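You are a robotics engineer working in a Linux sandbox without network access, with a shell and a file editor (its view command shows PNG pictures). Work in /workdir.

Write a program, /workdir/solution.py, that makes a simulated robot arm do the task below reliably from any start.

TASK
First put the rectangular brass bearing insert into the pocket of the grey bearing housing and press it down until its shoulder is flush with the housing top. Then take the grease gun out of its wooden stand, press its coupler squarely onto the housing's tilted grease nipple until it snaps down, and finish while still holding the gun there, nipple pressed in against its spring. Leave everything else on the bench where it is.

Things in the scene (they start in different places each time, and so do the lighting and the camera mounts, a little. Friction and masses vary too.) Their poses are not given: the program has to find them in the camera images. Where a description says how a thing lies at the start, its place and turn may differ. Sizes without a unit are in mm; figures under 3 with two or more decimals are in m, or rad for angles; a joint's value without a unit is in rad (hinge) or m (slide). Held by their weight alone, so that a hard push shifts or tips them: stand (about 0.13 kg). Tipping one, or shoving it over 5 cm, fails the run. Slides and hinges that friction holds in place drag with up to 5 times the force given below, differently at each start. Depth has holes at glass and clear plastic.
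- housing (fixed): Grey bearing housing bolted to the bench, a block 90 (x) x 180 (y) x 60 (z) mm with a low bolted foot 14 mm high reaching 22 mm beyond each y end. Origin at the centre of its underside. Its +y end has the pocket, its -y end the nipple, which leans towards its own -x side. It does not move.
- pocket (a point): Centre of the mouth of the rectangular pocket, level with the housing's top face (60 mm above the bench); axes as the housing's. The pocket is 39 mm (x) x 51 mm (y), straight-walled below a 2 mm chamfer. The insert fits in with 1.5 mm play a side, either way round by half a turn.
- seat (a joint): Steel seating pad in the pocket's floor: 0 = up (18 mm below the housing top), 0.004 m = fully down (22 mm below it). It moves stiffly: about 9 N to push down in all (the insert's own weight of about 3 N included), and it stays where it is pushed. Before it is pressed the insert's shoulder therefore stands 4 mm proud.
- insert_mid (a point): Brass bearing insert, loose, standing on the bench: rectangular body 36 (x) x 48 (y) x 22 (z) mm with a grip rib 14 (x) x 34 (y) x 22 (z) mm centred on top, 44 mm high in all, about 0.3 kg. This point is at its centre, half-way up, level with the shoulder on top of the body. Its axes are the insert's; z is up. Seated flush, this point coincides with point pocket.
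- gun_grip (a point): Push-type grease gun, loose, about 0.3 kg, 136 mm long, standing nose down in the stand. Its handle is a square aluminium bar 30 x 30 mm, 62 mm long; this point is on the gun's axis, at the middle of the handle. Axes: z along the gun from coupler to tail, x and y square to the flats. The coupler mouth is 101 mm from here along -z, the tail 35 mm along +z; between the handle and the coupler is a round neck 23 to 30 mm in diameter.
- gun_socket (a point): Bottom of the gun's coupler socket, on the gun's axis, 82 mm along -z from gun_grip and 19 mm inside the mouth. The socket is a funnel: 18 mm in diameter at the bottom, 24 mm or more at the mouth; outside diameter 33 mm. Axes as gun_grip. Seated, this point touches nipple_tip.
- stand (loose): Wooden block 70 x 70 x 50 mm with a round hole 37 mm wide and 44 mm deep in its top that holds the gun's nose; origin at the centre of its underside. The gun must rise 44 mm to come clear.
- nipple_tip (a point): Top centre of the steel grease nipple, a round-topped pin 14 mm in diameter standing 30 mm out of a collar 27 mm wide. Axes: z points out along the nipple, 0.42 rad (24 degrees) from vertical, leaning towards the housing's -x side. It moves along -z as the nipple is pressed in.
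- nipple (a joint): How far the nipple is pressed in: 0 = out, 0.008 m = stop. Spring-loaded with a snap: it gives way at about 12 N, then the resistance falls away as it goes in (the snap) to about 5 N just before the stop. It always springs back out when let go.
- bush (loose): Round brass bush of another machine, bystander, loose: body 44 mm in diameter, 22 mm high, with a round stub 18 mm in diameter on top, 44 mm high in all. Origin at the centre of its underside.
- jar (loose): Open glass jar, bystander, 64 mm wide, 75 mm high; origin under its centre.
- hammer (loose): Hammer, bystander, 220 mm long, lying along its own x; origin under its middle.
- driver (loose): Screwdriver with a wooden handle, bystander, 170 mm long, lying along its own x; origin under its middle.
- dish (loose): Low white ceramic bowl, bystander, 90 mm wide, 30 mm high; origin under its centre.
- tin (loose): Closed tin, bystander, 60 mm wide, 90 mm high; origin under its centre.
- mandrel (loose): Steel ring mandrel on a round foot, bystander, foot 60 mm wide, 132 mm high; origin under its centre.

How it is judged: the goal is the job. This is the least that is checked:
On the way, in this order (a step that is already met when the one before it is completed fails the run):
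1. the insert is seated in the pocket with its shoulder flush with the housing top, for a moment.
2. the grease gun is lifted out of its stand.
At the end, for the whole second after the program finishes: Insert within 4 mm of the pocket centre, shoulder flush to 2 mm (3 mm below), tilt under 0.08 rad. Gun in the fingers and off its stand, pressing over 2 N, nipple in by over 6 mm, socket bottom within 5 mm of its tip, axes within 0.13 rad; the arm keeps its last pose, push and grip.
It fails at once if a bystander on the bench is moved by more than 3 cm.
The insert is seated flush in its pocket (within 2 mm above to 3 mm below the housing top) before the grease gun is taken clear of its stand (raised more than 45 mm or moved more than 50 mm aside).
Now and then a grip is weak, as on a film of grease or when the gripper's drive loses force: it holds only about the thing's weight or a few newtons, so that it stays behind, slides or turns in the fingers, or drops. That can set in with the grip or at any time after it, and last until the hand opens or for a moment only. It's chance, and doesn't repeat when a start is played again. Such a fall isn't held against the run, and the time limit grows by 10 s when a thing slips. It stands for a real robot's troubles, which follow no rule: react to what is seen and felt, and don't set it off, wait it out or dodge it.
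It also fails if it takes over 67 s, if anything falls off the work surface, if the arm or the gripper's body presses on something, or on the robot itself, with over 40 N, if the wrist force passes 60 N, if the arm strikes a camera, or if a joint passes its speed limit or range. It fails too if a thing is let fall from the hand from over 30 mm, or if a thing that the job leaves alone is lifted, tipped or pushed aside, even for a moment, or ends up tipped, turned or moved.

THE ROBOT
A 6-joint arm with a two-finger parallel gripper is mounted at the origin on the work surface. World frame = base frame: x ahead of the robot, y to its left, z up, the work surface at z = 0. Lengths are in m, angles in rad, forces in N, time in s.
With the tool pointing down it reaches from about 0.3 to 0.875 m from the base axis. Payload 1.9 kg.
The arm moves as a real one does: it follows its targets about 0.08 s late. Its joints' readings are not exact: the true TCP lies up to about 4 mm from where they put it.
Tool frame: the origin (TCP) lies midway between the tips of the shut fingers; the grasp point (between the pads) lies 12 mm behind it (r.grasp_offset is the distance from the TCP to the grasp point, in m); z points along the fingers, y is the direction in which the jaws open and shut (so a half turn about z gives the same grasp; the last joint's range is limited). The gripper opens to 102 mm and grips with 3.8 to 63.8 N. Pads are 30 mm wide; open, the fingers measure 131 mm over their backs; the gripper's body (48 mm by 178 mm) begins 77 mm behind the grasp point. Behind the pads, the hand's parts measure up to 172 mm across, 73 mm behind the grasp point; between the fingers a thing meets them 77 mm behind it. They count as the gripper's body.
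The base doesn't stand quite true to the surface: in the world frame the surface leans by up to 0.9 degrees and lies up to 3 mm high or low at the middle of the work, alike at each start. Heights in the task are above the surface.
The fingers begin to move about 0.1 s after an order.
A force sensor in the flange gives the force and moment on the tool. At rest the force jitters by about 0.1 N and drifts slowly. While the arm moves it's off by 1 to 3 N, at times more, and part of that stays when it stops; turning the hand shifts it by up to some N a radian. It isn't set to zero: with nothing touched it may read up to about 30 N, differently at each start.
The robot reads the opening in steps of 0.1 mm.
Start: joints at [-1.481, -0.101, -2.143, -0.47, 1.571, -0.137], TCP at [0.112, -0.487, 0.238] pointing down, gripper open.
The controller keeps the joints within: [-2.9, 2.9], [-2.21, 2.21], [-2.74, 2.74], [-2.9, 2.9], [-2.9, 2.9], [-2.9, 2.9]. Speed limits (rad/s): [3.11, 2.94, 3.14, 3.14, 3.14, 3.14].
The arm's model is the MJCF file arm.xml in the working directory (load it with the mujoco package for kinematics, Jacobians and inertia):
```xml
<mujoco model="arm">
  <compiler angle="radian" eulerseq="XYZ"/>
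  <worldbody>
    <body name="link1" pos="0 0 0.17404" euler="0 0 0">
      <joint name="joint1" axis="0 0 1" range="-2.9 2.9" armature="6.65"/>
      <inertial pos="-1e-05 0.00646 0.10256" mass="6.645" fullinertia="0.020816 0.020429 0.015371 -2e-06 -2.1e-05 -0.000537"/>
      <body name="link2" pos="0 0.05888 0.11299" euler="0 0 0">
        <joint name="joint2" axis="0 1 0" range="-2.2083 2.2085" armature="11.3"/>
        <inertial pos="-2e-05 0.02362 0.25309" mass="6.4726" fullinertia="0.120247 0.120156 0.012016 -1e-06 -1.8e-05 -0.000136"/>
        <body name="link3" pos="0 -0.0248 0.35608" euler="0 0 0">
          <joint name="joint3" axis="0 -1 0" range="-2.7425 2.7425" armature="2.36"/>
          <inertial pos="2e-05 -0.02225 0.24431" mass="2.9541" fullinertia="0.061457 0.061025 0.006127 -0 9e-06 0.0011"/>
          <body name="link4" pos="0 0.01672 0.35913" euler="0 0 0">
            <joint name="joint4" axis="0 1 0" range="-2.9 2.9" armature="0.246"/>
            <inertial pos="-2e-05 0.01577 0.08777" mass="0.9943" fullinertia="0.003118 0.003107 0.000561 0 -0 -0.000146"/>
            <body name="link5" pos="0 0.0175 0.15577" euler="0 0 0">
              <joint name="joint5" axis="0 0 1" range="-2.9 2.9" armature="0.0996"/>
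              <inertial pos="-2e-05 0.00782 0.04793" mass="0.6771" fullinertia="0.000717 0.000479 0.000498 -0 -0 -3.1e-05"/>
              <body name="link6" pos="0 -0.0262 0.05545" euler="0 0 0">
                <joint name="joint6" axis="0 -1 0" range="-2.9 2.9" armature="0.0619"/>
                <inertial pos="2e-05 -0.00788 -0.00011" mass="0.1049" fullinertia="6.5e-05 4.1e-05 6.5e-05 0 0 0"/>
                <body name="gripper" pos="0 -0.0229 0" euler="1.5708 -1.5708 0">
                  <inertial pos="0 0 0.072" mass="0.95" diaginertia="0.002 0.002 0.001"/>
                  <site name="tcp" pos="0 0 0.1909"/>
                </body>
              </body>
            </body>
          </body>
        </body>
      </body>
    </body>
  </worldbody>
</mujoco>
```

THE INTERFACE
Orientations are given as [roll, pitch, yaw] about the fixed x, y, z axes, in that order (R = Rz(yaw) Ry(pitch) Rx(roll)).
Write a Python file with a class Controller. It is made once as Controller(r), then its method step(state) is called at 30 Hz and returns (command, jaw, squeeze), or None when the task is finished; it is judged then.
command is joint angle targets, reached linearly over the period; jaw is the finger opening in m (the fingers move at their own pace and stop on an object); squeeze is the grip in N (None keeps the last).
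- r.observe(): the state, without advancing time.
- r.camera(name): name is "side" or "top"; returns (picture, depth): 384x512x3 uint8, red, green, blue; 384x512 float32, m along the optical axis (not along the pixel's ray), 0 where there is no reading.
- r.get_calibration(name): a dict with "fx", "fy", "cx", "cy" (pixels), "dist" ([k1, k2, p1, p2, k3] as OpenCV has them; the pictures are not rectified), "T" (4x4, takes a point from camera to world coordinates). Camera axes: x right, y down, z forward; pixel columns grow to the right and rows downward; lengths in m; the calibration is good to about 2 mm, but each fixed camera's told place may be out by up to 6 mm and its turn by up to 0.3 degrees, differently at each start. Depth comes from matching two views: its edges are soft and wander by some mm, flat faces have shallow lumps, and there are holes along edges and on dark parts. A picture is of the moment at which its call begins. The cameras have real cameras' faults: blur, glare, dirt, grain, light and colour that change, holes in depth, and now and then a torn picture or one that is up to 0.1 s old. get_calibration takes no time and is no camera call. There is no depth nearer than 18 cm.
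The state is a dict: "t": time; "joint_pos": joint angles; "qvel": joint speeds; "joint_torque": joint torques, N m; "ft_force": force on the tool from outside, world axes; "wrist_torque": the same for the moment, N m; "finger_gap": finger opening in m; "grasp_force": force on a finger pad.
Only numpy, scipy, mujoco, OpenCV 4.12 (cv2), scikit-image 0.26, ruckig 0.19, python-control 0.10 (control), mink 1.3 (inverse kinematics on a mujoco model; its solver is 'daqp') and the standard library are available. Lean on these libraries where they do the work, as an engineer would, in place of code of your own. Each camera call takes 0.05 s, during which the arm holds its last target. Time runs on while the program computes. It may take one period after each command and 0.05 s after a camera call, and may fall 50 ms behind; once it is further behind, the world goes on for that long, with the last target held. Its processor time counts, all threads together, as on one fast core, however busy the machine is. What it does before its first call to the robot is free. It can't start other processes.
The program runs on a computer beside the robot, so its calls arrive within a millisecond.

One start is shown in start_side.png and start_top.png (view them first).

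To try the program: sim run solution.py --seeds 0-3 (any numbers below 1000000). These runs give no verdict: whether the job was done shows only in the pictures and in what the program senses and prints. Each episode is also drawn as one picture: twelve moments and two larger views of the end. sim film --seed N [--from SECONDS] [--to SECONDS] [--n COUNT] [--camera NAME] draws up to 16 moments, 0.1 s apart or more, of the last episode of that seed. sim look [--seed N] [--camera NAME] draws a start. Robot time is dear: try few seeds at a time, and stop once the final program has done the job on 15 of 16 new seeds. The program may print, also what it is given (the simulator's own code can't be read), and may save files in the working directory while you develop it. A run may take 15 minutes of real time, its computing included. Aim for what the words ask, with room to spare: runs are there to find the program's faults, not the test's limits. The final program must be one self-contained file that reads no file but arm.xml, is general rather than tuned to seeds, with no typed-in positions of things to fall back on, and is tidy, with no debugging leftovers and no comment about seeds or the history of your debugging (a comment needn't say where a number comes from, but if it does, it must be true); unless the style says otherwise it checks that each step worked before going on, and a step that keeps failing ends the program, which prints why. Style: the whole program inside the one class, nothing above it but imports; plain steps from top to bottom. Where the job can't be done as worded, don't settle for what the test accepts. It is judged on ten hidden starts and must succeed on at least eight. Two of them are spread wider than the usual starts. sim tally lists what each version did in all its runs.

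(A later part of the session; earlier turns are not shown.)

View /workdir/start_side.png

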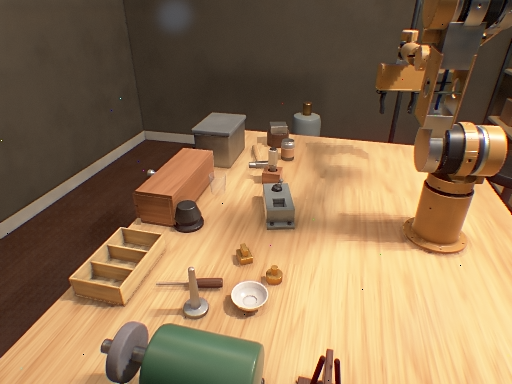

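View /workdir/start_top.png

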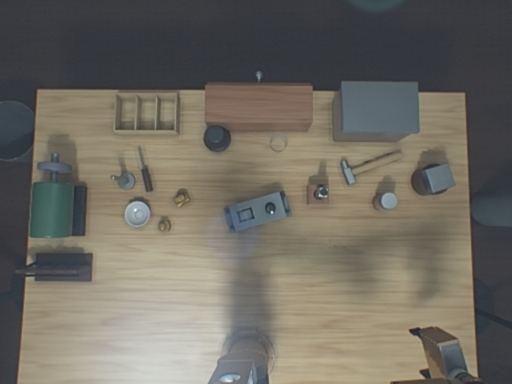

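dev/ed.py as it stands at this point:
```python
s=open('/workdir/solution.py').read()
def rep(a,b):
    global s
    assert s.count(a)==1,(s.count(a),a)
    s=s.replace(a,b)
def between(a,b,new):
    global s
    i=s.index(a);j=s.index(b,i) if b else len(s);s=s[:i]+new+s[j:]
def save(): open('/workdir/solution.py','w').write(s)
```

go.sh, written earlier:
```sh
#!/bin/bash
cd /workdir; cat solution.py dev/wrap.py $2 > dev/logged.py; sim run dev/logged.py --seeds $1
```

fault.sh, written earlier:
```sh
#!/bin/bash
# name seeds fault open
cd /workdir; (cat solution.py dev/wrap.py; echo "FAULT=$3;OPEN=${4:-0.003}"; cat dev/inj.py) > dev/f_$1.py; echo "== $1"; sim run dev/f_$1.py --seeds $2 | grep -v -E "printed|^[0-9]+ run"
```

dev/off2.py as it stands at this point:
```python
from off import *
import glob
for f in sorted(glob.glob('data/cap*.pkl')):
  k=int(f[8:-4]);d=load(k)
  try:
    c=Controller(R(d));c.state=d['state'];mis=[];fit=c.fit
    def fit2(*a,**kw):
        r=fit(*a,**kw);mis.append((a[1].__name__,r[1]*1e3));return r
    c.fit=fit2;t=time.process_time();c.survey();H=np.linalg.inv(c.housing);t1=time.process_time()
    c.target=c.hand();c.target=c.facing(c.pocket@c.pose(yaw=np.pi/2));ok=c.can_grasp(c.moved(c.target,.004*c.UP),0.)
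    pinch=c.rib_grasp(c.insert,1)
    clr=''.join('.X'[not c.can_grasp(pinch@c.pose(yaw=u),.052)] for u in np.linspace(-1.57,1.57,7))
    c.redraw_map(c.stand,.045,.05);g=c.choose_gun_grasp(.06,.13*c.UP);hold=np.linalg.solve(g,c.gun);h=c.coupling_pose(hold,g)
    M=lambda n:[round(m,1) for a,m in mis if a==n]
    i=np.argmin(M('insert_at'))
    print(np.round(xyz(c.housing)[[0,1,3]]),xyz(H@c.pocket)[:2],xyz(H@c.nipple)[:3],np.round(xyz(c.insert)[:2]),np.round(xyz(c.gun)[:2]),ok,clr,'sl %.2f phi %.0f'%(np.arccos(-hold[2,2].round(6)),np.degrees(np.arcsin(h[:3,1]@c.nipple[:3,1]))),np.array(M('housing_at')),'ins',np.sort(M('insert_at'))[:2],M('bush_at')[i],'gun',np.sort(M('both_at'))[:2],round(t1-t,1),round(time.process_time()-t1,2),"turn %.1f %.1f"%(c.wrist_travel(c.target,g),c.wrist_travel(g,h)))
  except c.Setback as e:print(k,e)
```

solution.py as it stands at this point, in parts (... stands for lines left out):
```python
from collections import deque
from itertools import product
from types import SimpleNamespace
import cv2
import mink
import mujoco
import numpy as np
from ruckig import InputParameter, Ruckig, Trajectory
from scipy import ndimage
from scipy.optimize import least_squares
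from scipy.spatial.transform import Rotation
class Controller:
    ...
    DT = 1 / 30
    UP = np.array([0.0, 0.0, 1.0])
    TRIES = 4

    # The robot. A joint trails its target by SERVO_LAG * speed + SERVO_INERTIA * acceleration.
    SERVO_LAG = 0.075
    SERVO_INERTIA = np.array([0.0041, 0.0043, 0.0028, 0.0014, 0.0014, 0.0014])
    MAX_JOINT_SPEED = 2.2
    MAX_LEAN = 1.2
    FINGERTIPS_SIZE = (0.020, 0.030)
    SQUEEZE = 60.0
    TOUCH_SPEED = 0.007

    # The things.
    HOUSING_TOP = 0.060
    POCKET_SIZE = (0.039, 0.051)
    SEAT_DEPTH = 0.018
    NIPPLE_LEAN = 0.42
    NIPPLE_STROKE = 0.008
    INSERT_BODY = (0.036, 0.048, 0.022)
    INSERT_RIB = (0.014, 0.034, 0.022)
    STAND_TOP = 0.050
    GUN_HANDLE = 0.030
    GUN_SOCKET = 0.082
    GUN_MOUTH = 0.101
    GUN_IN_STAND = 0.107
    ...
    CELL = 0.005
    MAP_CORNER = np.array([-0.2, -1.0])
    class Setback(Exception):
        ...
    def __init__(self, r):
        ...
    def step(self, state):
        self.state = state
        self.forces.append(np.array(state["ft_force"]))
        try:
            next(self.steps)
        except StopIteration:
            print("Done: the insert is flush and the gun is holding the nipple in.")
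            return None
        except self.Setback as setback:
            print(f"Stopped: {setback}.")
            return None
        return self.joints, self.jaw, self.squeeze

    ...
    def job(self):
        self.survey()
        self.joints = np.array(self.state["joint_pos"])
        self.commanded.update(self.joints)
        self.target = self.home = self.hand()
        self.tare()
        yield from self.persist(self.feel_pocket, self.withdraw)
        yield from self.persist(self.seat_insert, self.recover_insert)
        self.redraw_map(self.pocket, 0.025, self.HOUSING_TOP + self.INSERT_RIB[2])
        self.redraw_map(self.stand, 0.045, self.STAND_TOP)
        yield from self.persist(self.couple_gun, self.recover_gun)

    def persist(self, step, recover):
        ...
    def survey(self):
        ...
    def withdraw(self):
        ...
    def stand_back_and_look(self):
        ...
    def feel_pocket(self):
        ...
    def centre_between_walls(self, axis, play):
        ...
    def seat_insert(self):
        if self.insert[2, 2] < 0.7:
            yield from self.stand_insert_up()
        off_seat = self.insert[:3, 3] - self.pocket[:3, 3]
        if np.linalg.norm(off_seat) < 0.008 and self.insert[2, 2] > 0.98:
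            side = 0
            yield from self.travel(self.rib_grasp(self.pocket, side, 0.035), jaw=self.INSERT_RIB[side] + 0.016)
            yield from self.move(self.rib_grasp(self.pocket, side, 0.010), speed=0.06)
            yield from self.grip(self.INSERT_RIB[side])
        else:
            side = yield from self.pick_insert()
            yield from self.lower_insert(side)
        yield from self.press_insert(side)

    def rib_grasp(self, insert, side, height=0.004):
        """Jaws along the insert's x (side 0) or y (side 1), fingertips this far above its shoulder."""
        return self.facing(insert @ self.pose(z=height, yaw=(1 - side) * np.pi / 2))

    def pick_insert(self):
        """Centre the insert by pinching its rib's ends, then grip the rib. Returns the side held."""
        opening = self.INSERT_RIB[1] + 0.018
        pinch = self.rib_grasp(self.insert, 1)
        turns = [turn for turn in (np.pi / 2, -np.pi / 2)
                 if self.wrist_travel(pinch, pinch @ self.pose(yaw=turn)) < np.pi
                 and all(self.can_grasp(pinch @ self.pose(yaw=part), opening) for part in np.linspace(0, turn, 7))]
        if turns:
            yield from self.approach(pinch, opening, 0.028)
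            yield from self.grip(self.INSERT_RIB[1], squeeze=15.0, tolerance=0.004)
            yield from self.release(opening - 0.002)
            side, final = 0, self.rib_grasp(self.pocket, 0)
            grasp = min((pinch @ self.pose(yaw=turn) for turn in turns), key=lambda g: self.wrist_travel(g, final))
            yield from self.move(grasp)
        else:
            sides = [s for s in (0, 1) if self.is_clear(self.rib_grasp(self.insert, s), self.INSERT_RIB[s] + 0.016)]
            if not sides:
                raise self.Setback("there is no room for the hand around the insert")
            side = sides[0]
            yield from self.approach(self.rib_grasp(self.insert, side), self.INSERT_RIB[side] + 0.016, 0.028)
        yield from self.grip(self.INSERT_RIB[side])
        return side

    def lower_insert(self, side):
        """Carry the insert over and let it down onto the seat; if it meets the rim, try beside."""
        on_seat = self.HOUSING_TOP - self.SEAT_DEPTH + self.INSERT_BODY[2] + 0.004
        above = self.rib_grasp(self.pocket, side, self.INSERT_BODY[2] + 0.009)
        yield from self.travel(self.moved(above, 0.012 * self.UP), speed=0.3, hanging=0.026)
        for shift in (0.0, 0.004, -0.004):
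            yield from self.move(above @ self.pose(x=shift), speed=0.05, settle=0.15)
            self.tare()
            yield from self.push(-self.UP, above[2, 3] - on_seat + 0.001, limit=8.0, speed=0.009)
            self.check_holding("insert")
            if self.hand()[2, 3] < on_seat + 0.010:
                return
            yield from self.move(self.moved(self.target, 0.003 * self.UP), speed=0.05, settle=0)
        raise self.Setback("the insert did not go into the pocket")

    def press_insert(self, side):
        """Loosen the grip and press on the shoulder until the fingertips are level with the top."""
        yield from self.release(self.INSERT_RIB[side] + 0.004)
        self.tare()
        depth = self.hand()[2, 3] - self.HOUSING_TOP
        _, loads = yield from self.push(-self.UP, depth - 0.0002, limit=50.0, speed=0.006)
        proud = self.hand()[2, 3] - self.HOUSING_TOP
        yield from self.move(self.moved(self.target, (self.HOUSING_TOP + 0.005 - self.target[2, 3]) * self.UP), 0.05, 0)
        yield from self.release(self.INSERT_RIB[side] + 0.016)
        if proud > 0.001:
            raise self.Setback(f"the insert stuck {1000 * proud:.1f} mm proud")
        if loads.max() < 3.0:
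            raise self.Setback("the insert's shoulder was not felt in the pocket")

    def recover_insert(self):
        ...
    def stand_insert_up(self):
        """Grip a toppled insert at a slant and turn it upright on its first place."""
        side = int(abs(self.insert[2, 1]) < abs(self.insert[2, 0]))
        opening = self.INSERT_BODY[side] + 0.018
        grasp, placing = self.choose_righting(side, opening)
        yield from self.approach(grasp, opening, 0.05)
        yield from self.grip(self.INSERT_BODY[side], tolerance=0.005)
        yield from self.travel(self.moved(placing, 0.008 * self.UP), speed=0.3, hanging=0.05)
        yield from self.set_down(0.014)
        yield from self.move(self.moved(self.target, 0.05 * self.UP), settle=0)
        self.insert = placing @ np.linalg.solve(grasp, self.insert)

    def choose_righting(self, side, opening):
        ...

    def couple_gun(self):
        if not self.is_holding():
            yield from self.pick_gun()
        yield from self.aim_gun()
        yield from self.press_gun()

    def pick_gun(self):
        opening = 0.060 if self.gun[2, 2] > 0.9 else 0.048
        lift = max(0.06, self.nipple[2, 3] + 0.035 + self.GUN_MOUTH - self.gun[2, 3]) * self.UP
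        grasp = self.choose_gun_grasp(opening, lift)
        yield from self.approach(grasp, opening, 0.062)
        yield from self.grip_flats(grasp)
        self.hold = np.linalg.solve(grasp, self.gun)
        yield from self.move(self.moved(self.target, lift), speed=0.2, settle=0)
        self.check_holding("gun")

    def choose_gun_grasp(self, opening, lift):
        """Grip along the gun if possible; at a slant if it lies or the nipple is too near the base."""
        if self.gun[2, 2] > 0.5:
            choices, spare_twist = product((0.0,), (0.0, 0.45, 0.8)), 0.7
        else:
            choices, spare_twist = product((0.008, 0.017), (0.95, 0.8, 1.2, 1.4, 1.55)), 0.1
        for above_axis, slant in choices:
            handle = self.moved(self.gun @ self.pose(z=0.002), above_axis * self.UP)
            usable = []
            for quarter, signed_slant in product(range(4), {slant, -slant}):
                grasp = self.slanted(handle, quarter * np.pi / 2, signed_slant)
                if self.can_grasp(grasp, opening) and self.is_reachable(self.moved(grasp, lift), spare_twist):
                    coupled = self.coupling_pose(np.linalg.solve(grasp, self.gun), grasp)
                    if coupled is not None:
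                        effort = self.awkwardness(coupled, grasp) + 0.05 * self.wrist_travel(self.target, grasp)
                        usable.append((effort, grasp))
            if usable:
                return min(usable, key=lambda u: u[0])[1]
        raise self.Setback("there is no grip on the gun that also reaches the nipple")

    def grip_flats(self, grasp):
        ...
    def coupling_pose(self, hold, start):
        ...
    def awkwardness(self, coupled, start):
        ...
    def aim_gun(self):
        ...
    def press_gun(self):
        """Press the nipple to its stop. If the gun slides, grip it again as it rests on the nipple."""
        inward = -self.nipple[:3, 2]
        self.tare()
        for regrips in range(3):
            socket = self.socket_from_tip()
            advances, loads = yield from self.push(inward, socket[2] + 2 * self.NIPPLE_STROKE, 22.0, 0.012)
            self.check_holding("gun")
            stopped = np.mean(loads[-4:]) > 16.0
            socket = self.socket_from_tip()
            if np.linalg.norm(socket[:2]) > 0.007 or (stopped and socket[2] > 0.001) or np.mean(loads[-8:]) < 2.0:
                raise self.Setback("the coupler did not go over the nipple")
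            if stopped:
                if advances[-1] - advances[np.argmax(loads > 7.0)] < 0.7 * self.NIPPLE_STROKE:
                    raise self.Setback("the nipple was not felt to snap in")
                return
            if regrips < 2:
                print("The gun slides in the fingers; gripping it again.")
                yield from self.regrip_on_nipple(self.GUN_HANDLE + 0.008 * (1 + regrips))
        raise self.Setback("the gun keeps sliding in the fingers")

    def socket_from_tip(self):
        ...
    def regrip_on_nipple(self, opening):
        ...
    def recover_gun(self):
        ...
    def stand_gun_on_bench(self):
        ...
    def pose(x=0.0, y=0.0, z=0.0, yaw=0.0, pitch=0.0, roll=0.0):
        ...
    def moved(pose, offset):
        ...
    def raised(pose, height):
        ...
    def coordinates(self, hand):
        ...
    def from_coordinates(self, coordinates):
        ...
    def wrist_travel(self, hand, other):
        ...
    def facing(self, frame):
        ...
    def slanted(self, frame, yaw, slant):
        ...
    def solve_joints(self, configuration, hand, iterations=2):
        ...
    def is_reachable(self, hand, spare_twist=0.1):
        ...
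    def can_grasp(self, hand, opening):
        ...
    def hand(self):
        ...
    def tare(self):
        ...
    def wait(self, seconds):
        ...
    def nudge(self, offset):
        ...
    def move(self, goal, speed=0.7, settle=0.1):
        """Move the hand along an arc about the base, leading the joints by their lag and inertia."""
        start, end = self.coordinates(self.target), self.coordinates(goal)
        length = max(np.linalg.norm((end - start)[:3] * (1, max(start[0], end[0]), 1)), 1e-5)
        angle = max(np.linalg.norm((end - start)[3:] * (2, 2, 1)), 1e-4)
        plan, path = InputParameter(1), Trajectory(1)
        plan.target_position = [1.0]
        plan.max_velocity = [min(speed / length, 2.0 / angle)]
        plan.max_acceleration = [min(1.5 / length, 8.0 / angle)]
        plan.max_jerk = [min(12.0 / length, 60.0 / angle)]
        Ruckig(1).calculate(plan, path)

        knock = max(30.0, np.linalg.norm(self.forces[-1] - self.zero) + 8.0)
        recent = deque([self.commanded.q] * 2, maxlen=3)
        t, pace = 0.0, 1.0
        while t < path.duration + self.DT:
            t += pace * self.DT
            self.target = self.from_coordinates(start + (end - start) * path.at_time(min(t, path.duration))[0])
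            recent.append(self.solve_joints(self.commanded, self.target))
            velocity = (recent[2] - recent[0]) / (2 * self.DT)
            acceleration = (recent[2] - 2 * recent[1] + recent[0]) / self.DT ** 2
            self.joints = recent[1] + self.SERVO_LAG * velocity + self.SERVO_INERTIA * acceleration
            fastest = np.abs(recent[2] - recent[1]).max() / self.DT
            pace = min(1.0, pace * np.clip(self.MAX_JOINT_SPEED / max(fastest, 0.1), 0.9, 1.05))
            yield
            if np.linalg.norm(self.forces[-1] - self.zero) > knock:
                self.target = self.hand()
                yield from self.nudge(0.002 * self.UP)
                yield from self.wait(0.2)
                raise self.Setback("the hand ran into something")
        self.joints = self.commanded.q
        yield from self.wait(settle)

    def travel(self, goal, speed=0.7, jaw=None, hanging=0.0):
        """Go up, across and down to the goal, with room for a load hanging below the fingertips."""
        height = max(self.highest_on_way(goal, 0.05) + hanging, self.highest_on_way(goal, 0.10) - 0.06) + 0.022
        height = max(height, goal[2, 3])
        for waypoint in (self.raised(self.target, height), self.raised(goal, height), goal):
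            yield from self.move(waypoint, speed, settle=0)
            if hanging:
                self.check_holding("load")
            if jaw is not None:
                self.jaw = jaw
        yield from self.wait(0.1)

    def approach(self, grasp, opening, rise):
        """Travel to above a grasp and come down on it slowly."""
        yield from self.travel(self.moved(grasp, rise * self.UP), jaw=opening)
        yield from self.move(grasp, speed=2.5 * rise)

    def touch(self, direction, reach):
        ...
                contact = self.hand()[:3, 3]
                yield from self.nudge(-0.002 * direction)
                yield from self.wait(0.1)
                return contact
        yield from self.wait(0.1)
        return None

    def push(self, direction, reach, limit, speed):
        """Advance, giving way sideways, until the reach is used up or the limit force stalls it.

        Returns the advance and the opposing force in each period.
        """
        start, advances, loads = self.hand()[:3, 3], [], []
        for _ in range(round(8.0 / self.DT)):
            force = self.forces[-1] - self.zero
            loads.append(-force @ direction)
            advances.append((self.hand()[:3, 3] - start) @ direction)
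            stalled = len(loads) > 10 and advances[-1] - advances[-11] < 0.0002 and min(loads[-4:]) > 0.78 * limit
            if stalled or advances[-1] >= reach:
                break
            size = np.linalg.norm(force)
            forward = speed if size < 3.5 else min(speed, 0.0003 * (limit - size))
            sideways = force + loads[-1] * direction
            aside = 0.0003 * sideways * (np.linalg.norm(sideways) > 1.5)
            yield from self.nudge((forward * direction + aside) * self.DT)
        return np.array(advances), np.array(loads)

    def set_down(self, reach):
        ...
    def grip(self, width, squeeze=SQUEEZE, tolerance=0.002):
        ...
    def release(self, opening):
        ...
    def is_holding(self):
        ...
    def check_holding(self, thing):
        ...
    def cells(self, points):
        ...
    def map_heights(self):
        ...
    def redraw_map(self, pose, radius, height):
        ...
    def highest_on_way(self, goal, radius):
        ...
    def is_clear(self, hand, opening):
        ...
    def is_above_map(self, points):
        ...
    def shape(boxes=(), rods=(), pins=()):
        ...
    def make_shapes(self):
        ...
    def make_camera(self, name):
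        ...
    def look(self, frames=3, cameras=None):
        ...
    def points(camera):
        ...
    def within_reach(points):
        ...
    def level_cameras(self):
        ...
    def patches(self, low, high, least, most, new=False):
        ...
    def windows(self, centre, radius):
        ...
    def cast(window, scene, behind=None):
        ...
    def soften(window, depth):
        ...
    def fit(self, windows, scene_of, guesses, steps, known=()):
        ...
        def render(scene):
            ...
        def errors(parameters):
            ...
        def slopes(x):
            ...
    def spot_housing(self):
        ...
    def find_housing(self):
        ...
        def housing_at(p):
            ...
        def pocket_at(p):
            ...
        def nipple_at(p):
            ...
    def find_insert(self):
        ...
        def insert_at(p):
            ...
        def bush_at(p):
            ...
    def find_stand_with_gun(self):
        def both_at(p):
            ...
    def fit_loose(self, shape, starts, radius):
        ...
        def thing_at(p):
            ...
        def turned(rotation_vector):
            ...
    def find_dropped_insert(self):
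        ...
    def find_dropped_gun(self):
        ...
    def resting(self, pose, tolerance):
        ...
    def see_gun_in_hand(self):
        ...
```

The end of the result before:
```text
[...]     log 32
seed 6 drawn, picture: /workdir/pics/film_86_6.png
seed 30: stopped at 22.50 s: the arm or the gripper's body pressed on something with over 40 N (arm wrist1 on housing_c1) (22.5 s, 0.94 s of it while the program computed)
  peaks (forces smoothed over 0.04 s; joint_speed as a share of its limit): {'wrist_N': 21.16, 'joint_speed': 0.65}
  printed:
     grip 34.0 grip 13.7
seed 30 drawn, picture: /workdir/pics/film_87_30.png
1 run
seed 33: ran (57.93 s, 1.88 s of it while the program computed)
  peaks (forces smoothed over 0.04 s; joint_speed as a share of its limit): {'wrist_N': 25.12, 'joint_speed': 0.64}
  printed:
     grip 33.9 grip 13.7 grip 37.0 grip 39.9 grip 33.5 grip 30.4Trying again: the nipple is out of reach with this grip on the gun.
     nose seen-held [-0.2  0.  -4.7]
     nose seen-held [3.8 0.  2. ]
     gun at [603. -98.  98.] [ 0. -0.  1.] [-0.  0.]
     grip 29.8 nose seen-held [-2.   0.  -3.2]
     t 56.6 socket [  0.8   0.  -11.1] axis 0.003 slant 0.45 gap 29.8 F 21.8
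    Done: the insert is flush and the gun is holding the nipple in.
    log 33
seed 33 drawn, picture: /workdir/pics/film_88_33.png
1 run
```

```bash
cd /workdir; python - <<'E'
import sys;sys.path.insert(0,'dev')
from ed import *
rep('''        height = max(height, goal[2, 3])
''','''        wrist_dips = max(self.target[2, 2], goal[2, 2]) > -np.cos(0.5)
        height = max(height, goal[2, 3], self.home[2, 3] if wrist_dips else 0.0)
''')
save()
E
cat > dev/topple.py <<'E'

_B4=Controller
class Controller(_B4):
    _did=False
    def lower_insert(s,side):
        if s._did: return (yield from super().lower_insert(side))
        s._did=True
        yield from s.move(s.moved(s.target,.08*s.UP))
        c=s.coordinates(s.target);c[5]=np.sign(c[5])*(0.3 if abs(c[5])<1.57 else 2.5);T=s.from_coordinates(c);yield from s.move(T)
        g=min((T@s.pose(pitch=a) for a in(1.2,-1.2)),key=lambda g:g[:2,2]@g[:2,3])
        yield from s.move(g);g[2,3]=.034;yield from s.move(g,.1)
        s.jaw=.03;yield from s.wait(.4);yield from s.move(s.moved(s.target,.06*s.UP));s.jaw=0.;yield from s.wait(.4);s.check_holding('insert')
E
dev/go.sh 30-31 dev/topple.py;  dev/fault.sh gunstay 32-32 "('pick_gun',0.75,'open',0.6)" 0.003;  dev/fault.sh gunslide 34-34 "('aim_gun',0.5,'open',0.11)" 0.002
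```

```text
seed 30: stopped at 22.83 s: joint 3 passed its speed limit (22.83 s, 0.91 s of it while the program computed)
  peaks (forces smoothed over 0.04 s; joint_speed as a share of its limit): {'wrist_N': 22.83, 'joint_speed': 1.18}
  printed:
     grip 34.2 grip 13.7
seed 31: ran (65.06 s, 1.11 s of it while the program computed)
  peaks (forces smoothed over 0.04 s; joint_speed as a share of its limit): {'wrist_N': 22.89, 'joint_speed': 0.81}
  printed:
     grip 33.9 grip 13.8Trying again: the insert slipped out of the fingers.
     insert at [463. 145.  24.] [-0.  1.  0.]
     grip 35.6 grip 33.9 grip 13.8 grip 37.7 nose seen-held [ 1.4  0.  -0.5]
     t 63.8 socket [  0.3  -0.4 -11.9] axis 0.003 slant 0.00 gap 29.8 F 19.2
    Done: the insert is flush and the gun is holding the nipple in.
    log 34
seed 30 drawn, picture: /workdir/pics/film_90_30.png
seed 31 drawn, picture: /workdir/pics/film_90_31.png
2 run
== gunstay
seed 32: ran (49.72 s, 1.37 s of it while the program computed)
  peaks (forces smoothed over 0.04 s; joint_speed as a share of its limit): {'wrist_N': 19.4, 'joint_speed': 0.64}
     grip 34.1 grip 13.7 grip 29.8 [fault at 33.0, hand [ 412. -123.  125.] ]
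    Trying again: the gun slipped out of the fingers.
     gun at [ 412. -123.  106.] [-0. -0.  1.] [0. 0.]
     grip 31.6 nose seen-held [ 1.6 -0.   0.2]
     t 48.4 socket [ 0.  -0.5 -9.4] axis 0.003 slant 0.00 gap 31.6 F 17.9
    Done: the insert is flush and the gun is holding the nipple in.
    log 35
seed 32 drawn, picture: /workdir/pics/film_91_32.png
== gunslide
seed 34: ran (52.93 s, 1.54 s of it while the program computed)
  peaks (forces smoothed over 0.04 s; joint_speed as a share of its limit): {'wrist_N': 27.62, 'joint_speed': 0.64}
     grip 33.9 grip 13.7 grip 33.6 grip 30.2 [fault at 34.9, hand [ 535. -205.  227.] ]
    Trying again: the gun slipped out of the fingers.
     gun at [ 578. -173.   15.] [0.49 0.87 0.  ] [-1. -0.]
     grip 29.9 nose seen-held [-5.7  0.  -5.8]
     t 51.6 socket [  0.1  -0.1 -14.5] axis 0.000 slant 0.95 gap 29.9 F 20.6
    Done: the insert is flush and the gun is holding the nipple in.
    log 36
seed 34 drawn, picture: /workdir/pics/film_92_34.png
```

```bash
cd /workdir; python - <<'E'
import sys;sys.path.insert(0,'dev')
from ed import *
rep('''        return self.joints, self.jaw, self.squeeze
''','''        change = self.joints - self.sent
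        self.sent = self.sent + change / max(1.0, np.abs(change).max() / (self.MAX_JOINT_SPEED * self.DT))
        return self.sent, self.jaw, self.squeeze
''')
rep("self.joints = np.array(self.state[\"joint_pos\"])","self.joints = self.sent = np.array(self.state[\"joint_pos\"])")
rep("MAX_JOINT_SPEED = 2.2","MAX_JOINT_SPEED = 2.6")
rep("np.clip(self.MAX_JOINT_SPEED / max(fastest, 0.1), 0.9, 1.05)","np.clip(0.8 * self.MAX_JOINT_SPEED / max(fastest, 0.1), 0.9, 1.05)")
between("    def lower_insert","    def press_insert",'''    def lower_insert(self, side):
        """Carry the insert over and let it down onto the seat."""
        above = self.rib_grasp(self.pocket, side, self.FINGERTIP_GAP + self.INSERT_BODY[2] + 0.005)
        drop = 0.005 + self.SEAT_DEPTH
        yield from self.travel(self.moved(above, 0.012 * self.UP), speed=0.3, hanging=0.026)
        yield from self.move(above, speed=0.05, settle=0.15)
        self.tare()
        advances, _ = yield from self.push(-self.UP, drop + 0.001, limit=8.0, speed=0.009)
        self.check_holding("insert")
        if advances[-1] < drop - 0.010:
            raise self.Setback("the insert did not go down into the pocket")

''')
rep("def rib_grasp(self, insert, side, height=0.004)","def rib_grasp(self, insert, side, height=FINGERTIP_GAP)")
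rep("    SQUEEZE = 60.0\n","    FINGERTIP_GAP = 0.004\n    SQUEEZE = 60.0\n")
between("    def pick_gun","    def choose_gun_grasp",'''    def pick_gun(self):
        """Grip the handle, draw the gun out of where it stands or lies, and lift it above the nipple's height."""
        standing = self.gun[2, 2] > 0.5
        opening, way_out = (0.060, self.gun[:3, 2]) if standing else (0.048, self.UP)
        lift = max(0.06, self.nipple[2, 3] + 0.035 + self.GUN_MOUTH - self.gun[2, 3])
        grasp = self.choose_gun_grasp(standing, opening, lift * self.UP)
        yield from self.approach(grasp, opening, 0.062 * way_out)
        yield from self.grip_flats(grasp)
        self.hold = np.linalg.solve(grasp, self.gun)
        for leg in (0.05 * way_out, (lift - 0.05) * self.UP):
            yield from self.move(self.moved(self.target, leg), speed=0.2, settle=0)
            self.check_holding("gun")

''')
rep("def choose_gun_grasp(self, opening, lift)","def choose_gun_grasp(self, standing, opening, lift)")
rep("        if self.gun[2, 2] > 0.5:\n            choices","        if standing:\n            choices")
between("    def approach","    def touch",'''    def approach(self, grasp, opening, standoff):
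        """Travel to just short of a grasp and come in to it slowly."""
        yield from self.travel(self.moved(grasp, standoff), jaw=opening)
        yield from self.move(grasp, speed=2.5 * np.linalg.norm(standoff))

''')
rep("self.approach(pinch, opening, 0.028)","self.approach(pinch, opening, 0.028 * self.UP)")
rep("self.approach(grasp, opening, 0.05)","self.approach(grasp, opening, 0.05 * self.UP)")
between("            sides = [s for s in (0, 1)","        yield from self.grip(self.INSERT_RIB[side])\n        return side",'''            for side in (0, 1):
                grasp, opening = self.rib_grasp(self.insert, side), self.INSERT_RIB[side] + 0.016
                if self.can_grasp(grasp, opening):
                    break
            else:
                raise self.Setback("there is no room for the hand around the insert")
            yield from self.approach(grasp, opening, 0.028 * self.UP)
''')
rep('''            socket = self.socket_from_tip()
            advances, loads = yield from self.push(inward, socket[2] + 2 * self.NIPPLE_STROKE, 22.0, 0.012)
''','''            reach = self.socket_from_tip()[2] + self.NIPPLE_STROKE + 0.003
            advances, loads = yield from self.push(inward, reach, limit=22.0, speed=0.012, stroke=0.013)
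''')
rep('''    def push(self, direction, reach, limit, speed):
        """Advance, giving way sideways, until the reach is used up or the limit force stalls it.

        Returns the advance and the opposing force in each period.
        """
        start, advances, loads = self.hand()[:3, 3], [], []
''','''    def push(self, direction, reach, limit, speed, stroke=0.0):
        """Advance, giving way sideways, until the limit force stalls the hand or the reach is used up.

        The reach is stretched if need be to go one stroke beyond the first contact.
        Returns the advance and the opposing force in each period.
        """
        start, contact, advances, loads = self.hand()[:3, 3], 0.0, [], []
''')
rep('''            if stalled or advances[-1] >= reach:
''','''            if loads[-1] < 3.0:
                contact = min(advances[-1], reach)
            if stalled or advances[-1] >= max(reach, contact + stroke):
''')
rep('''        yield from self.move(self.moved(self.target, (self.HOUSING_TOP + 0.005 - self.target[2, 3]) * self.UP), 0.05, 0)
''','''        yield from self.move(self.raised(self.target, self.HOUSING_TOP + proud + 0.005), speed=0.05, settle=0)
''')
save()
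E
sed -i 's/choose_gun_grasp(.06/choose_gun_grasp(True,.06/' dev/off2.py
sed -n 60,345p solution.py; awk 'length>120{print FILENAME": "FNR": "length}' solution.py; wc -l solution.py
```

```bash
cd /workdir; dev/fault.sh gunslide 34-34 "('aim_gun',0.5,'open',0.08)" 0.002; dev/fault.sh insslide 35-35 "('lower_insert',0.8,'open',0.08)" 0.002; dev/fault.sh gunonnip 36-36 "('press_gun',2.0,'open',0.3)" 0.05;  dev/fault.sh insinpocket 37-37 "('push',1.0,'open',0.3)" 0.01
```

```text
        self.r = r
        model = mujoco.MjModel.from_xml_path("arm.xml")
        self.commanded, self.measured, self.trial = (mink.Configuration(model) for _ in range(3))
        self.tcp_task = mink.FrameTask("tcp", "site", position_cost=1.0, orientation_cost=0.3)
        self.limits = [mink.ConfigurationLimit(model, min_distance_from_limits=0.03)]
        self.make_shapes()
        self.cameras = [self.make_camera(name) for name in ("top", "side")]
        self.forces = deque(maxlen=4)
        self.jaw, self.squeeze = 0.1, self.SQUEEZE
        self.steps = self.job()

    def step(self, state):
        self.state = state
        self.forces.append(np.array(state["ft_force"]))
        try:
            next(self.steps)
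        except StopIteration:
            print("Done: the insert is flush and the gun is holding the nipple in.")
            return None
        except self.Setback as setback:
            print(f"Stopped: {setback}.")
            return None
        change = self.joints - self.sent
        self.sent = self.sent + change / max(1.0, np.abs(change).max() / (self.MAX_JOINT_SPEED * self.DT))
        return self.sent, self.jaw, self.squeeze

    # ------------------------------------------------------------------ the job

    def job(self):
        self.survey()
        self.joints = self.sent = np.array(self.state["joint_pos"])
        self.commanded.update(self.joints)
        self.target = self.home = self.hand()
        self.tare()
        yield from self.persist(self.feel_pocket, self.withdraw)
        yield from self.persist(self.seat_insert, self.recover_insert)
        self.redraw_map(self.pocket, 0.025, self.HOUSING_TOP + self.INSERT_RIB[2])
        self.redraw_map(self.stand, 0.045, self.STAND_TOP)
        yield from self.persist(self.couple_gun, self.recover_gun)

    def persist(self, step, recover):
        """Do a step; after a setback, recover and try again. The last try's setback ends the job."""
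        for _ in range(self.TRIES - 1):
            try:
                return (yield from step())
            except self.Setback as setback:
                print(f"Trying again: {setback}.")
            yield from recover()
        yield from step()

    def survey(self):
        """Level both cameras on the bench, find the things, and map what must be kept clear of."""
        self.look(frames=4)
        self.level_cameras()
        self.find_housing()
        self.insert = self.insert_place = self.find_insert()
        self.stand = self.find_stand_with_gun()
        self.gun = self.stand @ self.pose(z=self.GUN_IN_STAND)
        self.map_heights()
        self.redraw_map(self.insert, 0.040, 0.0)

    def withdraw(self):
        yield from self.move(self.moved(self.target, 0.03 * self.UP), speed=0.1)

    def stand_back_and_look(self):
        yield from self.move(self.raised(self.target, self.home[2, 3]), settle=0)
        yield from self.move(self.home)
        self.look()

    # ------------------------------------------------------------------ the pocket

    def feel_pocket(self):
        """Touch the housing's top and the pocket's walls; shift the bench frame to match."""
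        across, along = self.pocket[:3, 0], self.pocket[:3, 1]
        mouth = self.facing(self.pocket @ self.pose(yaw=np.pi / 2))
        yield from self.travel(self.moved(mouth, 0.033 * along + 0.012 * self.UP), jaw=0.0)
        top = yield from self.touch(-self.UP, 0.028)
        if top is None:
            raise self.Setback("the housing's top was not felt where it was seen")
        mouth[2, 3] = top[2] + 0.003

        for x, y in sorted(product((0, -0.011, 0.011), repeat=2), key=np.linalg.norm):
            yield from self.move(self.moved(mouth, x * across + y * along), speed=0.15)
            if (yield from self.touch(-self.UP, 0.009)) is None:
                break
        else:
            raise self.Setback("the fingertips did not find their way into the pocket")

        for axis, size, tips in zip((across, along), self.POCKET_SIZE, self.FINGERTIPS_SIZE):
            yield from self.centre_between_walls(axis, size - tips)
        shift = np.append(self.target[:2, 3], top[2]) - self.pocket[:3, 3]
        self.bench = self.bench @ self.pose(*shift)
        self.target = self.moved(self.target, -shift)

    def centre_between_walls(self, axis, play):
        first = yield from self.touch(axis, play + 0.003)
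        if first is None:
            raise self.Setback("the pocket's wall was not felt")
        to_wall = (first - self.target[:3, 3]) @ axis
        yield from self.move(self.moved(self.target, (to_wall - play + 0.003) * axis), speed=0.06)
        second = yield from self.touch(-axis, 0.007)
        if second is None or abs((first - second) @ axis - play) > 0.002:
            raise self.Setback("the pocket did not feel as wide as it is")
        to_middle = ((first + second) / 2 - self.target[:3, 3]) @ axis
        yield from self.move(self.moved(self.target, to_middle * axis))

    # ------------------------------------------------------------------ the insert

    def seat_insert(self):
        if self.insert[2, 2] < 0.7:
            yield from self.stand_insert_up()
        off_seat = self.insert[:3, 3] - self.pocket[:3, 3]
        if np.linalg.norm(off_seat) < 0.008 and self.insert[2, 2] > 0.98:
            side = 0
            yield from self.travel(self.rib_grasp(self.pocket, side, 0.035), jaw=self.INSERT_RIB[side] + 0.016)
            yield from self.move(self.rib_grasp(self.pocket, side, 0.010), speed=0.06)
            yield from self.grip(self.INSERT_RIB[side])
        else:
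            side = yield from self.pick_insert()
            yield from self.lower_insert(side)
        yield from self.press_insert(side)

    def rib_grasp(self, insert, side, height=FINGERTIP_GAP):
        """Jaws along the insert's x (side 0) or y (side 1), fingertips this far above its shoulder."""
        return self.facing(insert @ self.pose(z=height, yaw=(1 - side) * np.pi / 2))

    def pick_insert(self):
        """Centre the insert by pinching its rib's ends, then grip the rib. Returns the side held."""
        opening = self.INSERT_RIB[1] + 0.018
        pinch = self.rib_grasp(self.insert, 1)
        turns = [turn for turn in (np.pi / 2, -np.pi / 2)
                 if self.wrist_travel(pinch, pinch @ self.pose(yaw=turn)) < np.pi
                 and all(self.can_grasp(pinch @ self.pose(yaw=part), opening) for part in np.linspace(0, turn, 7))]
        if turns:
            yield from self.approach(pinch, opening, 0.028 * self.UP)
            yield from self.grip(self.INSERT_RIB[1], squeeze=15.0, tolerance=0.004)
            yield from self.release(opening - 0.002)
            side, final = 0, self.rib_grasp(self.pocket, 0)
            grasp = min((pinch @ self.pose(yaw=turn) for turn in turns), key=lambda g: self.wrist_travel(g, final))
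            yield from self.move(grasp)
        else:
            for side in (0, 1):
                grasp, opening = self.rib_grasp(self.insert, side), self.INSERT_RIB[side] + 0.016
                if self.can_grasp(grasp, opening):
                    break
            else:
                raise self.Setback("there is no room for the hand around the insert")
            yield from self.approach(grasp, opening, 0.028 * self.UP)
        yield from self.grip(self.INSERT_RIB[side])
        return side

    def lower_insert(self, side):
        """Carry the insert over and let it down onto the seat."""
        above = self.rib_grasp(self.pocket, side, self.FINGERTIP_GAP + self.INSERT_BODY[2] + 0.005)
        drop = 0.005 + self.SEAT_DEPTH
        yield from self.travel(self.moved(above, 0.012 * self.UP), speed=0.3, hanging=0.026)
        yield from self.move(above, speed=0.05, settle=0.15)
        self.tare()
        advances, _ = yield from self.push(-self.UP, drop + 0.001, limit=8.0, speed=0.009)
        self.check_holding("insert")
        if advances[-1] < drop - 0.010:
            raise self.Setback("the insert did not go down into the pocket")

    def press_insert(self, side):
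        """Loosen the grip and press on the shoulder until the fingertips are level with the top."""
        yield from self.release(self.INSERT_RIB[side] + 0.004)
        self.tare()
        depth = self.hand()[2, 3] - self.HOUSING_TOP
        _, loads = yield from self.push(-self.UP, depth - 0.0002, limit=50.0, speed=0.006)
        proud = self.hand()[2, 3] - self.HOUSING_TOP
        yield from self.move(self.raised(self.target, self.HOUSING_TOP + proud + 0.005), speed=0.05, settle=0)
        yield from self.release(self.INSERT_RIB[side] + 0.016)
        if proud > 0.001:
            raise self.Setback(f"the insert stuck {1000 * proud:.1f} mm proud")
        if loads.max() < 3.0:
            raise self.Setback("the insert's shoulder was not felt in the pocket")

    def recover_insert(self):
        """Put the insert back on the bench if it is still in the hand, and see where it lies."""
        if self.is_holding():
            yield from self.travel(self.rib_grasp(self.insert_place, 0, 0.024), speed=0.3, hanging=0.04)
            yield from self.set_down(0.026)
        yield from self.stand_back_and_look()
        self.insert = self.find_dropped_insert()

    def stand_insert_up(self):
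        """Grip a toppled insert at a slant and turn it upright on its first place."""
        side = int(abs(self.insert[2, 1]) < abs(self.insert[2, 0]))
        opening = self.INSERT_BODY[side] + 0.018
        grasp, placing = self.choose_righting(side, opening)
        yield from self.approach(grasp, opening, 0.05 * self.UP)
        yield from self.grip(self.INSERT_BODY[side], tolerance=0.005)
        yield from self.travel(self.moved(placing, 0.008 * self.UP), speed=0.3, hanging=0.05)
        yield from self.set_down(0.014)
        yield from self.move(self.moved(self.target, 0.05 * self.UP), settle=0)
        self.insert = placing @ np.linalg.solve(grasp, self.insert)

    def choose_righting(self, side, opening):
        """The hand's poses for taking the toppled insert and for setting it down upright."""
        between_pads = self.moved(self.insert @ self.pose(z=0.002), 0.008 * self.UP)
        for slant, sign, half in product((0.78, 0.95, 0.6), (1, -1), (0, np.pi)):
            grasp = self.slanted(between_pads, (1 - side) * np.pi / 2 + half, sign * slant)
            if not self.can_grasp(grasp, opening):
                continue
            placings = [self.insert_place @ self.pose(yaw=yaw) @ np.linalg.solve(self.insert, grasp)
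                        for yaw in np.arange(12) * np.pi / 6]
            for placing in sorted(placings, key=lambda p: self.wrist_travel(grasp, p)):
                if self.can_grasp(placing, opening):
                    return grasp, placing
        raise self.Setback("the toppled insert cannot be reached")

    # ------------------------------------------------------------------ the gun

    def couple_gun(self):
        if not self.is_holding():
            yield from self.pick_gun()
        yield from self.aim_gun()
        yield from self.press_gun()

    def pick_gun(self):
        """Grip the handle, draw the gun out of where it stands or lies, and lift it above the nipple's height."""
        standing = self.gun[2, 2] > 0.5
        opening, way_out = (0.060, self.gun[:3, 2]) if standing else (0.048, self.UP)
        lift = max(0.06, self.nipple[2, 3] + 0.035 + self.GUN_MOUTH - self.gun[2, 3])
        grasp = self.choose_gun_grasp(standing, opening, lift * self.UP)
        yield from self.approach(grasp, opening, 0.062 * way_out)
        yield from self.grip_flats(grasp)
        self.hold = np.linalg.solve(grasp, self.gun)
        for leg in (0.05 * way_out, (lift - 0.05) * self.UP):
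            yield from self.move(self.moved(self.target, leg), speed=0.2, settle=0)
            self.check_holding("gun")

    def choose_gun_grasp(self, standing, opening, lift):
        """Grip along the gun if possible; at a slant if it lies or the nipple is too near the base."""
        if standing:
            choices, spare_twist = product((0.0,), (0.0, 0.45, 0.8)), 0.7
        else:
            choices, spare_twist = product((0.008, 0.017), (0.95, 0.8, 1.2, 1.4, 1.55)), 0.1
        for above_axis, slant in choices:
            handle = self.moved(self.gun @ self.pose(z=0.002), above_axis * self.UP)
            usable = []
            for quarter, signed_slant in product(range(4), {slant, -slant}):
                grasp = self.slanted(handle, quarter * np.pi / 2, signed_slant)
                if self.can_grasp(grasp, opening) and self.is_reachable(self.moved(grasp, lift), spare_twist):
                    coupled = self.coupling_pose(np.linalg.solve(grasp, self.gun), grasp)
                    if coupled is not None:
                        effort = self.awkwardness(coupled, grasp) + 0.05 * self.wrist_travel(self.target, grasp)
                        usable.append((effort, grasp))
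            if usable:
                return min(usable, key=lambda u: u[0])[1]
        raise self.Setback("there is no grip on the gun that also reaches the nipple")

    def grip_flats(self, grasp):
        """Grip the square handle. A gap wider than its side tells how far to turn and grip again.

        Which way to turn shows only from the next gap. A last grip on the corners holds well enough.
        """
        hand_on_gun = np.linalg.solve(self.gun, grasp)
        turn, suspects = 0.0, []
        for tries_left in reversed(range(self.TRIES)):
            yield from self.grip(self.GUN_HANDLE + 0.006, tolerance=0.009)
            yield from self.wait(0.15)
            askew = np.arcsin(np.clip((self.state["finger_gap"] / self.GUN_HANDLE) ** 2 - 1, 0, 1)) / 2
            if askew < 0.08 or not tries_left or self.gun[2, 2] < 0.9:
                return
            suspects.append((turn + askew, turn - askew))
            turn = min(suspects[-1], key=lambda suspect: np.abs(np.subtract(suspects, suspect)).min(axis=1).sum())
            yield from self.release(0.055)
            yield from self.move(self.gun @ self.pose(yaw=turn) @ hand_on_gun, settle=0)

    def coupling_pose(self, hold, start):
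        """The hand's pose that puts the socket on the nipple's tip, or None if it is out of reach."""
        out = self.nipple[:3, 2]
        hands = [self.nipple @ self.pose(z=self.GUN_SOCKET, yaw=spin) @ np.linalg.inv(hold)
                 for spin in np.radians(np.arange(0, 360, 7.5))]
        for hand in sorted(hands, key=lambda h: self.awkwardness(h, start)):
            if all(self.can_grasp(self.moved(hand, way * out), self.GUN_HANDLE) for way in (0.03, -0.015)):
                return hand
        return None

    def awkwardness(self, coupled, start):
        """Least with the jaws in the plane of the nipple's lean, where the gun's weight rests on a pad."""
        undue_lean = max(0.0, np.arccos(-coupled[2, 2]) - 0.7)
        return abs(coupled[:3, 1] @ self.nipple[:3, 1]) + 3 * undue_lean + 0.15 * self.wrist_travel(start, coupled)

    def aim_gun(self):
993 solution.py
```

```text
== gunslide
seed 34: ran (52.82 s, 1.45 s of it while the program computed)
  peaks (forces smoothed over 0.04 s; joint_speed as a share of its limit): {'wrist_N': 27.61, 'joint_speed': 0.64}
     grip 33.9 grip 13.7 grip 33.6 grip 30.1 [fault at 35.2, hand [ 535. -205.  227.] ]
    Trying again: the gun slipped out of the fingers.
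     gun at [ 478. -184.   14.] [-0.3   0.95 -0.  ] [-1. -0.]
     grip 29.8 nose seen-held [-7.4  0.  -6.5]
    The gun has moved in the fingers; aiming again.
     nose seen-held [0.4 0.  1. ]
     t 51.5 socket [ 0.  -0.1 -4.4] axis 0.000 slant 0.96 gap 29.8 F 20.6
    Done: the insert is flush and the gun is holding the nipple in.
    log 37
seed 34 drawn, picture: /workdir/pics/film_93_34.png
== insslide
seed 35: ran (41.37 s, 1.57 s of it while the program computed)
  peaks (forces smoothed over 0.04 s; joint_speed as a share of its limit): {'wrist_N': 20.13, 'joint_speed': 0.64}
     grip 33.9 grip 13.7 [fault at 20.9, hand [579. 188. 110.] ]
    Trying again: the load slipped out of the fingers.
     insert at [527. 146.  22.] [0. 0. 1.]
    Trying again: the fingers stopped at 51 mm, not 34 mm.
     insert at [526. 144.  22.] [-0. -0.  1.]
    Trying again: the fingers stopped at 51 mm, not 34 mm.
     insert at [526. 139.  18.] [-0.59  0.38  0.71]
    Stopped: there is no room for the hand around the insert.
    log 38
seed 35 drawn, picture: /workdir/pics/film_94_35.png
== gunonnip
seed 36: ran (42.1 s, 0.85 s of it while the program computed)
  peaks (forces smoothed over 0.04 s; joint_speed as a share of its limit): {'wrist_N': 16.19, 'joint_speed': 0.64}
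     grip 34.0 grip 13.8 grip 30.5 nose seen-held [4.4 0.  2. ]
     [fault at 37.9, hand [568. -40. 170.] ]
     t 40.8 socket [  1.3  -0.1 -11.9] axis 0.004 slant 0.00 gap 30.0 F 18.1
    Done: the insert is flush and the gun is holding the nipple in.
    log 39
seed 36 drawn, picture: /workdir/pics/film_95_36.png
== insinpocket
seed 37: ran (60.5 s, 1.12 s of it while the program computed)
  peaks (forces smoothed over 0.04 s; joint_speed as a share of its limit): {'wrist_N': 17.53, 'joint_speed': 0.65}
     grip 34.1 grip 13.7 [fault at 24.0, hand [578. 128.  83.] ]
    Trying again: the insert did not go down into the pocket.
     insert at [681. 197.  22.] [ 0. -0.  1.]
     grip 33.9 grip 13.7 grip 32.9 grip 30.5 nose seen-held [ 2.1  0.  -1. ]
     t 59.2 socket [  0.7   0.3 -10.1] axis 0.004 slant 0.00 gap 30.5 F 18.5
    Done: the insert is flush and the gun is holding the nipple in.
    log 40
seed 37 drawn, picture: /workdir/pics/film_96_37.png
```

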